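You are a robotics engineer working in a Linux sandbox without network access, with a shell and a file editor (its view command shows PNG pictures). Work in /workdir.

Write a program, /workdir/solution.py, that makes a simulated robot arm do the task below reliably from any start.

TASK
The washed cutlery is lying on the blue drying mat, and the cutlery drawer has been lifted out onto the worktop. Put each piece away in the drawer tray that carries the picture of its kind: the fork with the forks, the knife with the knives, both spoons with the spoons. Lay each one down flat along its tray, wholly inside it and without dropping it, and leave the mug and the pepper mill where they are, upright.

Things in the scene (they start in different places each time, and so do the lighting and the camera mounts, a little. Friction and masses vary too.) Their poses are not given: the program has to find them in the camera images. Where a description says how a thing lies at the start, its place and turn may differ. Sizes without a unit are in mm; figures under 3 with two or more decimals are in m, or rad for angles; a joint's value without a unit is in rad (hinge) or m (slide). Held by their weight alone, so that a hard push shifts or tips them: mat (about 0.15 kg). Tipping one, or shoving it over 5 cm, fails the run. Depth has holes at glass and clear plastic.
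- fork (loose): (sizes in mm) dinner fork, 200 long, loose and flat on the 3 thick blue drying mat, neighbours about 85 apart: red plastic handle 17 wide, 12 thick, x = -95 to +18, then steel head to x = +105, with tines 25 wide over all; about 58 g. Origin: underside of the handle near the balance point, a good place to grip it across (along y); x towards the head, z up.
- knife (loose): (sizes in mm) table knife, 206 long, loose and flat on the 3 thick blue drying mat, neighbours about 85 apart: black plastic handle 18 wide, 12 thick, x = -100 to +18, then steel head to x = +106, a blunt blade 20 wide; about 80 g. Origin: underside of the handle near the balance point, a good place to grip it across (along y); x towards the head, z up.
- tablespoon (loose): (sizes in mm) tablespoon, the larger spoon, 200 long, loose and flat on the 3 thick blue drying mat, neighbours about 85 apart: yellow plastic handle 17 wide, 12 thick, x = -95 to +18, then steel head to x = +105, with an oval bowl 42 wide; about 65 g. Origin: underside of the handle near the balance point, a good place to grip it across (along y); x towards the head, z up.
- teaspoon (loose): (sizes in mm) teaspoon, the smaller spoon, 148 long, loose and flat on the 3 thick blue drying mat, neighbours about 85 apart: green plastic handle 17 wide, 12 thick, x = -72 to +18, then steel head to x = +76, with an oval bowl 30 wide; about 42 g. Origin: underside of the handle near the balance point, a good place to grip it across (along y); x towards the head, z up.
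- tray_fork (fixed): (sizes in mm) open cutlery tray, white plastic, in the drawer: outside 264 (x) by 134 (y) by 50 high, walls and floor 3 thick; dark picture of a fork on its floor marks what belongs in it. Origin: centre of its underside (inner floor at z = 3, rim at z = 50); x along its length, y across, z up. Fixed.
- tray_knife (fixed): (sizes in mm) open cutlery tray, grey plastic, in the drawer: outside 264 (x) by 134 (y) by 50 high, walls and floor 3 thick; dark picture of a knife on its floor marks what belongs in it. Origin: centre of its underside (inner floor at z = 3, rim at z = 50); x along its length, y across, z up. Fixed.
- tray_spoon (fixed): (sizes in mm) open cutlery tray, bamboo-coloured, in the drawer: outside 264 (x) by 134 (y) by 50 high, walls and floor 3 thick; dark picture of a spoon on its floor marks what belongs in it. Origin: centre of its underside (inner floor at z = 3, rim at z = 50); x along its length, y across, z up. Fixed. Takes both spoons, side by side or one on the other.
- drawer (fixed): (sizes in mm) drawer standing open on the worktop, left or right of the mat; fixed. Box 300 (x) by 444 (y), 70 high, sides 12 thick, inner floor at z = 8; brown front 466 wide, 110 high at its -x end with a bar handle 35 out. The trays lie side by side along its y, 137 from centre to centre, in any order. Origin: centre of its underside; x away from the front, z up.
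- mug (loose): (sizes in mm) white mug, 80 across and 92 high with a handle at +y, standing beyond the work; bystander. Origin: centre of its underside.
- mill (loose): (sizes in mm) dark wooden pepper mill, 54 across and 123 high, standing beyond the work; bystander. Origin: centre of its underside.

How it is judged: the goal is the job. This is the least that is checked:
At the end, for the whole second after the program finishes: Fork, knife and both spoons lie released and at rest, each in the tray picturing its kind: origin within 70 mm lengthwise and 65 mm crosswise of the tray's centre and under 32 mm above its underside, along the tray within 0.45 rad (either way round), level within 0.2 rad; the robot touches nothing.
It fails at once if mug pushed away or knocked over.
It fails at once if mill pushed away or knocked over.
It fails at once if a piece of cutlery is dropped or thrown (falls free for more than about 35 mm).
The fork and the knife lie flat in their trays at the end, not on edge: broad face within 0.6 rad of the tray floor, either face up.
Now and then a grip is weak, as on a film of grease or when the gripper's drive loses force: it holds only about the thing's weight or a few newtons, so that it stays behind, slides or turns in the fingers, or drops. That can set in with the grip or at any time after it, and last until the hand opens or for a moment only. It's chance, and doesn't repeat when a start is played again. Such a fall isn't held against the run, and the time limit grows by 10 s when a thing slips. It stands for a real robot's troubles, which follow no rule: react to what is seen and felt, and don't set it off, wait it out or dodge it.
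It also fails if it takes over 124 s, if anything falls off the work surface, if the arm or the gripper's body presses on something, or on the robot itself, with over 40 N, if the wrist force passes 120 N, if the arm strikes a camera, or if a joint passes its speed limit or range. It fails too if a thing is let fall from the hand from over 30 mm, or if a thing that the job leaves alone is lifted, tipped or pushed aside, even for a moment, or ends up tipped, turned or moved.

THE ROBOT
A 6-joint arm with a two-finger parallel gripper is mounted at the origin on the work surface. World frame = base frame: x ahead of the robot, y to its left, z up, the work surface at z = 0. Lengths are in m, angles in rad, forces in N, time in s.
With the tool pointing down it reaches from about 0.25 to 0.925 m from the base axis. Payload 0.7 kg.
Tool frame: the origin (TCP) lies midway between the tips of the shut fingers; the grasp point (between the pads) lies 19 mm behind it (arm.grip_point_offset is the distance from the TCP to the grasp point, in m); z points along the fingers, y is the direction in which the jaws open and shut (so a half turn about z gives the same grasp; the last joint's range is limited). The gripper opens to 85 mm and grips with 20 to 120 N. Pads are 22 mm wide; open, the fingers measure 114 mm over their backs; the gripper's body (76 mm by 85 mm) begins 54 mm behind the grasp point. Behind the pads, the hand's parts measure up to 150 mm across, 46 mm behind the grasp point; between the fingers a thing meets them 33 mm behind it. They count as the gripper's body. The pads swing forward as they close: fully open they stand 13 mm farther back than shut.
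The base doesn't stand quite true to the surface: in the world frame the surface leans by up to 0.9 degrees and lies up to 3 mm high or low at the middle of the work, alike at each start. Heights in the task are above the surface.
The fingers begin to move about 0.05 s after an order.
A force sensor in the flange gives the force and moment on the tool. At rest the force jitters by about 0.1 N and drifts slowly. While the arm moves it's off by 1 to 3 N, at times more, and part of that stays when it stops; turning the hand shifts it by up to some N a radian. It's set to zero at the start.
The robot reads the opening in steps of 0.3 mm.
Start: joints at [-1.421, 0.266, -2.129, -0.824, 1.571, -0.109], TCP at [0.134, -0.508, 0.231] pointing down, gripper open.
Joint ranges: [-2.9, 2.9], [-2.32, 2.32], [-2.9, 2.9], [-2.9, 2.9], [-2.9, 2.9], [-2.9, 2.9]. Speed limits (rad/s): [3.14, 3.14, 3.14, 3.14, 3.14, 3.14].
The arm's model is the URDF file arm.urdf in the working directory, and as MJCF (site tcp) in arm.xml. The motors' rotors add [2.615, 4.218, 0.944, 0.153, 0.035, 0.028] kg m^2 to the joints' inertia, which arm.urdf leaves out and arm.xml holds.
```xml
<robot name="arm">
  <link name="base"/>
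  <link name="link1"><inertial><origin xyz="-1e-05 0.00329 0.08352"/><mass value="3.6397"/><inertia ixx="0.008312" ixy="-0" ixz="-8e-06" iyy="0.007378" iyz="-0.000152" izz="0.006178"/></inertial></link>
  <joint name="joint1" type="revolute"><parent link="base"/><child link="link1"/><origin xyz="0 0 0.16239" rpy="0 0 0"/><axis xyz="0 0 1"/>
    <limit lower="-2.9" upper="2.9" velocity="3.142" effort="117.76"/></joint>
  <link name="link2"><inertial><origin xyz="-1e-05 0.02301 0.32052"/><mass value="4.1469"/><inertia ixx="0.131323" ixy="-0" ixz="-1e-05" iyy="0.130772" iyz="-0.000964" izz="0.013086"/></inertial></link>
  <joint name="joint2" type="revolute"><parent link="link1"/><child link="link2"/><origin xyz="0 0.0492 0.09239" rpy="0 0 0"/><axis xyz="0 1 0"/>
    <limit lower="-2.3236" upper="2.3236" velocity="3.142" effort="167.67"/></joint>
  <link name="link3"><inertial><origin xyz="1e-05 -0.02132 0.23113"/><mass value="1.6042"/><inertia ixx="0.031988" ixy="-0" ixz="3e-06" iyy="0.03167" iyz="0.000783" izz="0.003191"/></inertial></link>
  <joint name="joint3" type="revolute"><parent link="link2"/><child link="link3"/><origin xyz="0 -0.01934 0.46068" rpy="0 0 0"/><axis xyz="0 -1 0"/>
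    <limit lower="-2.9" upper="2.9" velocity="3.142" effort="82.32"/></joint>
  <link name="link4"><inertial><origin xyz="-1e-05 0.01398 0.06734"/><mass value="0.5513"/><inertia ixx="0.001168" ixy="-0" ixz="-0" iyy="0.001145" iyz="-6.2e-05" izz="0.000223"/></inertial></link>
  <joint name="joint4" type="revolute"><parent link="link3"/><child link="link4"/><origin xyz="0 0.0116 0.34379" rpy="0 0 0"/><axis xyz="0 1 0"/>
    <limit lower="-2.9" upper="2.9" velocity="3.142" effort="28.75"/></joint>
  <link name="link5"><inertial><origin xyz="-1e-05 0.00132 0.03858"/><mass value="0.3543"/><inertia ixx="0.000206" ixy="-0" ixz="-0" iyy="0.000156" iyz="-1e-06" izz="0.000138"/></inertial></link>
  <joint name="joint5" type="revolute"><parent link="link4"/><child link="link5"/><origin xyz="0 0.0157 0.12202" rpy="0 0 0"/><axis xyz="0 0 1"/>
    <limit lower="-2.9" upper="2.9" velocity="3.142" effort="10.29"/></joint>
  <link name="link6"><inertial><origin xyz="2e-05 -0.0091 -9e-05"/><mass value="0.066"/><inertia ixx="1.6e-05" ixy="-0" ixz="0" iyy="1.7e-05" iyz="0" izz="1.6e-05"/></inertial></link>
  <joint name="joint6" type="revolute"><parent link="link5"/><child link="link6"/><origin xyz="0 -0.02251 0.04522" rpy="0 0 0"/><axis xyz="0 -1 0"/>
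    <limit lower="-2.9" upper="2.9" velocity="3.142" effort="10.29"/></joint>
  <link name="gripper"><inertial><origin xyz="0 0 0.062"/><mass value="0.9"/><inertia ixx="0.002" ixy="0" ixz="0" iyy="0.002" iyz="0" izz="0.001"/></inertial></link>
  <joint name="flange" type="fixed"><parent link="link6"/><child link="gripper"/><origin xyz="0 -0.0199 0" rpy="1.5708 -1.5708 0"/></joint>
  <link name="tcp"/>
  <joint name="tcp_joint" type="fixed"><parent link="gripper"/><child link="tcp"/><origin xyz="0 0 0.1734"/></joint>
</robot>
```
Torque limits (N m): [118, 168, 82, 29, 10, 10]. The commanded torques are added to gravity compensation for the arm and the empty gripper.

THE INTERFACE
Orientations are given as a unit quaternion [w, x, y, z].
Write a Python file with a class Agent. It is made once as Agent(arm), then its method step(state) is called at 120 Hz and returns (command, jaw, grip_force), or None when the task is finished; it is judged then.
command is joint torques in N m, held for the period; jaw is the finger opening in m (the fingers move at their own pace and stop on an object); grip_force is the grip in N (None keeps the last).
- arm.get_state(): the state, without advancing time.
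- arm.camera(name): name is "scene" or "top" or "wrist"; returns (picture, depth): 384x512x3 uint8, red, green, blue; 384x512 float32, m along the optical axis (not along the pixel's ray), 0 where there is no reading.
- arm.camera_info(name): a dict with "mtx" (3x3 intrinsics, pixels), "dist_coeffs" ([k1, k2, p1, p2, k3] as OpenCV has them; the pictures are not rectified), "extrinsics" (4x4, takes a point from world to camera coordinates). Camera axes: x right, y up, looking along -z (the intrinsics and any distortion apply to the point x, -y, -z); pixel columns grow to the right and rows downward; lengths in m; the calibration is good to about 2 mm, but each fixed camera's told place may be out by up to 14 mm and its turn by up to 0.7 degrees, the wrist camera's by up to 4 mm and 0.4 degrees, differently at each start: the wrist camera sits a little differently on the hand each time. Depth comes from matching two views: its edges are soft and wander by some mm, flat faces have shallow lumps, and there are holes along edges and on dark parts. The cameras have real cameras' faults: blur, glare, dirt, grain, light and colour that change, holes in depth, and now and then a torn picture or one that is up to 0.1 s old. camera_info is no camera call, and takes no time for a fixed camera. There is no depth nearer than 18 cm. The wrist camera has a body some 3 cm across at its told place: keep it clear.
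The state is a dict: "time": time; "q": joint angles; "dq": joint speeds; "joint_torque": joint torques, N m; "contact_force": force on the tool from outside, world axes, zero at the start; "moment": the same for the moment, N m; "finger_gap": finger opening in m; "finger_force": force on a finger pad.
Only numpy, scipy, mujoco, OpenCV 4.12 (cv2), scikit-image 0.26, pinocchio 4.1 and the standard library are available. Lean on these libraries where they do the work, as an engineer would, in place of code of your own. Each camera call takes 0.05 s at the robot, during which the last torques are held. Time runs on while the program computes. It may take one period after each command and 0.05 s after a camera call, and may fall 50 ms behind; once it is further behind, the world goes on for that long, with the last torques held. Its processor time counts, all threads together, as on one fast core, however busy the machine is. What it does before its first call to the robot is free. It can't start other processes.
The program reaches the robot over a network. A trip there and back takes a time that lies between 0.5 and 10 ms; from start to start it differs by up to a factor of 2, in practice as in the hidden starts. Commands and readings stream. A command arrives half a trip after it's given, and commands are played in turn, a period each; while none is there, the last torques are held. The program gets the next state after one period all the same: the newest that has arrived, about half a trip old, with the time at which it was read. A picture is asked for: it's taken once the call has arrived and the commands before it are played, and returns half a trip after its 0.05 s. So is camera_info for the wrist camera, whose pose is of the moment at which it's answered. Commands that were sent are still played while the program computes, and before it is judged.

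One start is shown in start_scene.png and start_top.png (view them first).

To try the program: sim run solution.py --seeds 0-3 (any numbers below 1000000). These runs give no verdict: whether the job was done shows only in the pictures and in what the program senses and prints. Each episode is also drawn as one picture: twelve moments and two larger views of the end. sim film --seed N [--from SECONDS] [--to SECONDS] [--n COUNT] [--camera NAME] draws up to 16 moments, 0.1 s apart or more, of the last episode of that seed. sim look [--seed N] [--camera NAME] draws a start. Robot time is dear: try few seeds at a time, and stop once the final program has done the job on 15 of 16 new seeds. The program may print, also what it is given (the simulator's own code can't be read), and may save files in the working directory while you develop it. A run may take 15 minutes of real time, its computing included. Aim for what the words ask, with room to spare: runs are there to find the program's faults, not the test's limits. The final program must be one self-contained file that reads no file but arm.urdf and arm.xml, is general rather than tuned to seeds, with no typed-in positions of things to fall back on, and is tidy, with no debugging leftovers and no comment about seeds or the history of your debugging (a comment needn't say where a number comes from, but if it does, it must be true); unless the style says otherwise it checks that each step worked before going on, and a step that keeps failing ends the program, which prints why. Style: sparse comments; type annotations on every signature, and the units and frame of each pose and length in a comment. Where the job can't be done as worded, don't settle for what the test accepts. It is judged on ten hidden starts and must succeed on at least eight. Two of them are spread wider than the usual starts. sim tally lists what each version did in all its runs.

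View /workdir/start_scene.png

View /workdir/start_top.png

```bash
cd /workdir; ls -la; cat arm.xml; sim --help; nproc; python -V
```

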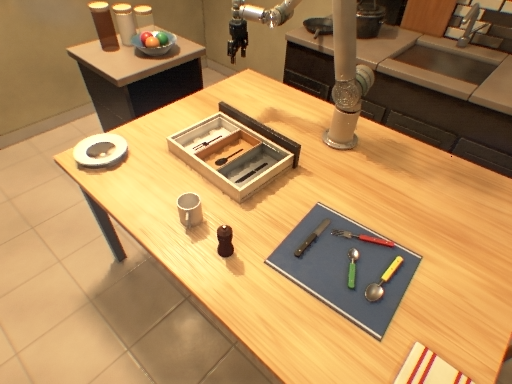

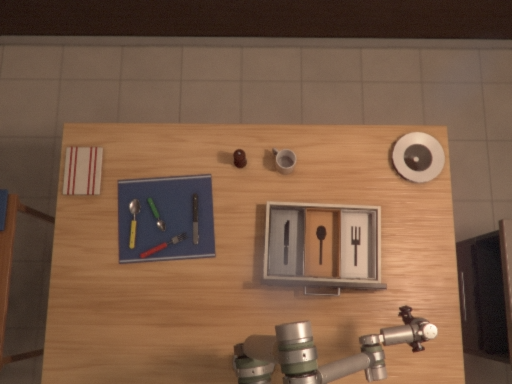

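```text
total 536
drwxr-xr-x  3 agent agent   4096 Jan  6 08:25 .
drwxr-xr-x 23 root  root    4096 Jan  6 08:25 ..
-rw-r--r--  1 agent agent   3029 Jan  1  1970 arm.urdf
-rw-r--r--  1 agent agent   2070 Jan  1  1970 arm.xml
drwxr-xr-x  2 agent agent   4096 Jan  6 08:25 pics
-rw-r--r--  1 agent agent 291325 Jan  1  1970 start_scene.png
-rw-r--r--  1 agent agent 232584 Jan  1  1970 start_top.png
<mujoco model="arm">
  <compiler angle="radian" eulerseq="XYZ"/>
  <worldbody>
    <body name="link1" pos="0 0 0.16239" euler="0 0 0">
      <joint name="joint1" axis="0 0 1" range="-2.9 2.9" armature="2.61"/>
      <inertial pos="-1e-05 0.00329 0.08352" mass="3.6397" fullinertia="0.008312 0.007378 0.006178 -0 -8e-06 -0.000152"/>
      <body name="link2" pos="0 0.0492 0.09239" euler="0 0 0">
        <joint name="joint2" axis="0 1 0" range="-2.3236 2.3236" armature="4.22"/>
        <inertial pos="-1e-05 0.02301 0.32052" mass="4.1469" fullinertia="0.131323 0.130772 0.013086 -0 -1e-05 -0.000964"/>
        <body name="link3" pos="0 -0.01934 0.46068" euler="0 0 0">
          <joint name="joint3" axis="0 -1 0" range="-2.9 2.9" armature="0.944"/>
          <inertial pos="1e-05 -0.02132 0.23113" mass="1.6042" fullinertia="0.031988 0.03167 0.003191 -0 3e-06 0.000783"/>
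          <body name="link4" pos="0 0.0116 0.34379" euler="0 0 0">
            <joint name="joint4" axis="0 1 0" range="-2.9 2.9" armature="0.153"/>
            <inertial pos="-1e-05 0.01398 0.06734" mass="0.5513" fullinertia="0.001168 0.001145 0.000223 -0 -0 -6.2e-05"/>
            <body name="link5" pos="0 0.0157 0.12202" euler="0 0 0">
              <joint name="joint5" axis="0 0 1" range="-2.9 2.9" armature="0.0351"/>
              <inertial pos="-1e-05 0.00132 0.03858" mass="0.3543" fullinertia="0.000206 0.000156 0.000138 -0 -0 -1e-06"/>
              <body name="link6" pos="0 -0.02251 0.04522" euler="0 0 0">
                <joint name="joint6" axis="0 -1 0" range="-2.9 2.9" armature="0.0277"/>
                <inertial pos="2e-05 -0.0091 -9e-05" mass="0.066" fullinertia="1.6e-05 1.7e-05 1.6e-05 -0 0 0"/>
                <body name="gripper" pos="0 -0.0199 0" euler="1.5708 -1.5708 0">
                  <inertial pos="0 0 0.062" mass="0.9" diaginertia="0.002 0.002 0.001"/>
                  <site name="tcp" pos="0 0 0.1734"/>
                </body>
              </body>
            </body>
          </body>
        </body>
      </body>
    </body>
  </worldbody>
</mujoco>usage: sim [-h] {run,look,film,tally} ...

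positional arguments:
  {run,look,film,tally}

options:
  -h, --help            show this help message and exit
4
Python 3.13.15
```

```bash
cd /workdir; for c in run look film tally; do sim $c --help; done; for s in 1 2 3 4 5 6; do sim look --seed $s --camera top; done; sim look --seed 1 --camera wrist; ls pics
```

```text
usage: sim run [-h] [--seeds SEEDS] [--film] program

positional arguments:
  program

options:
  -h, --help     show this help message and exit
  --seeds SEEDS
  --film
usage: sim look [-h] [--seed SEED] [--camera CAMERA]

options:
  -h, --help       show this help message and exit
  --seed SEED
  --camera CAMERA
usage: sim film [-h] [--seed SEED] [--from START] [--to STOP] [--n N]
                [--camera CAMERA]

options:
  -h, --help       show this help message and exit
  --seed SEED
  --from START
  --to STOP
  --n N
  --camera CAMERA
usage: sim tally [-h] [program]

positional arguments:
  program

options:
  -h, --help  show this help message and exit
picture: /workdir/pics/look_1.png
picture: /workdir/pics/look_2.png
picture: /workdir/pics/look_3.png
picture: /workdir/pics/look_4.png
picture: /workdir/pics/look_5.png
picture: /workdir/pics/look_6.png
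picture: /workdir/pics/look_7.png
look_1.png
look_2.png
look_3.png
look_4.png
look_5.png
look_6.png
look_7.png
```

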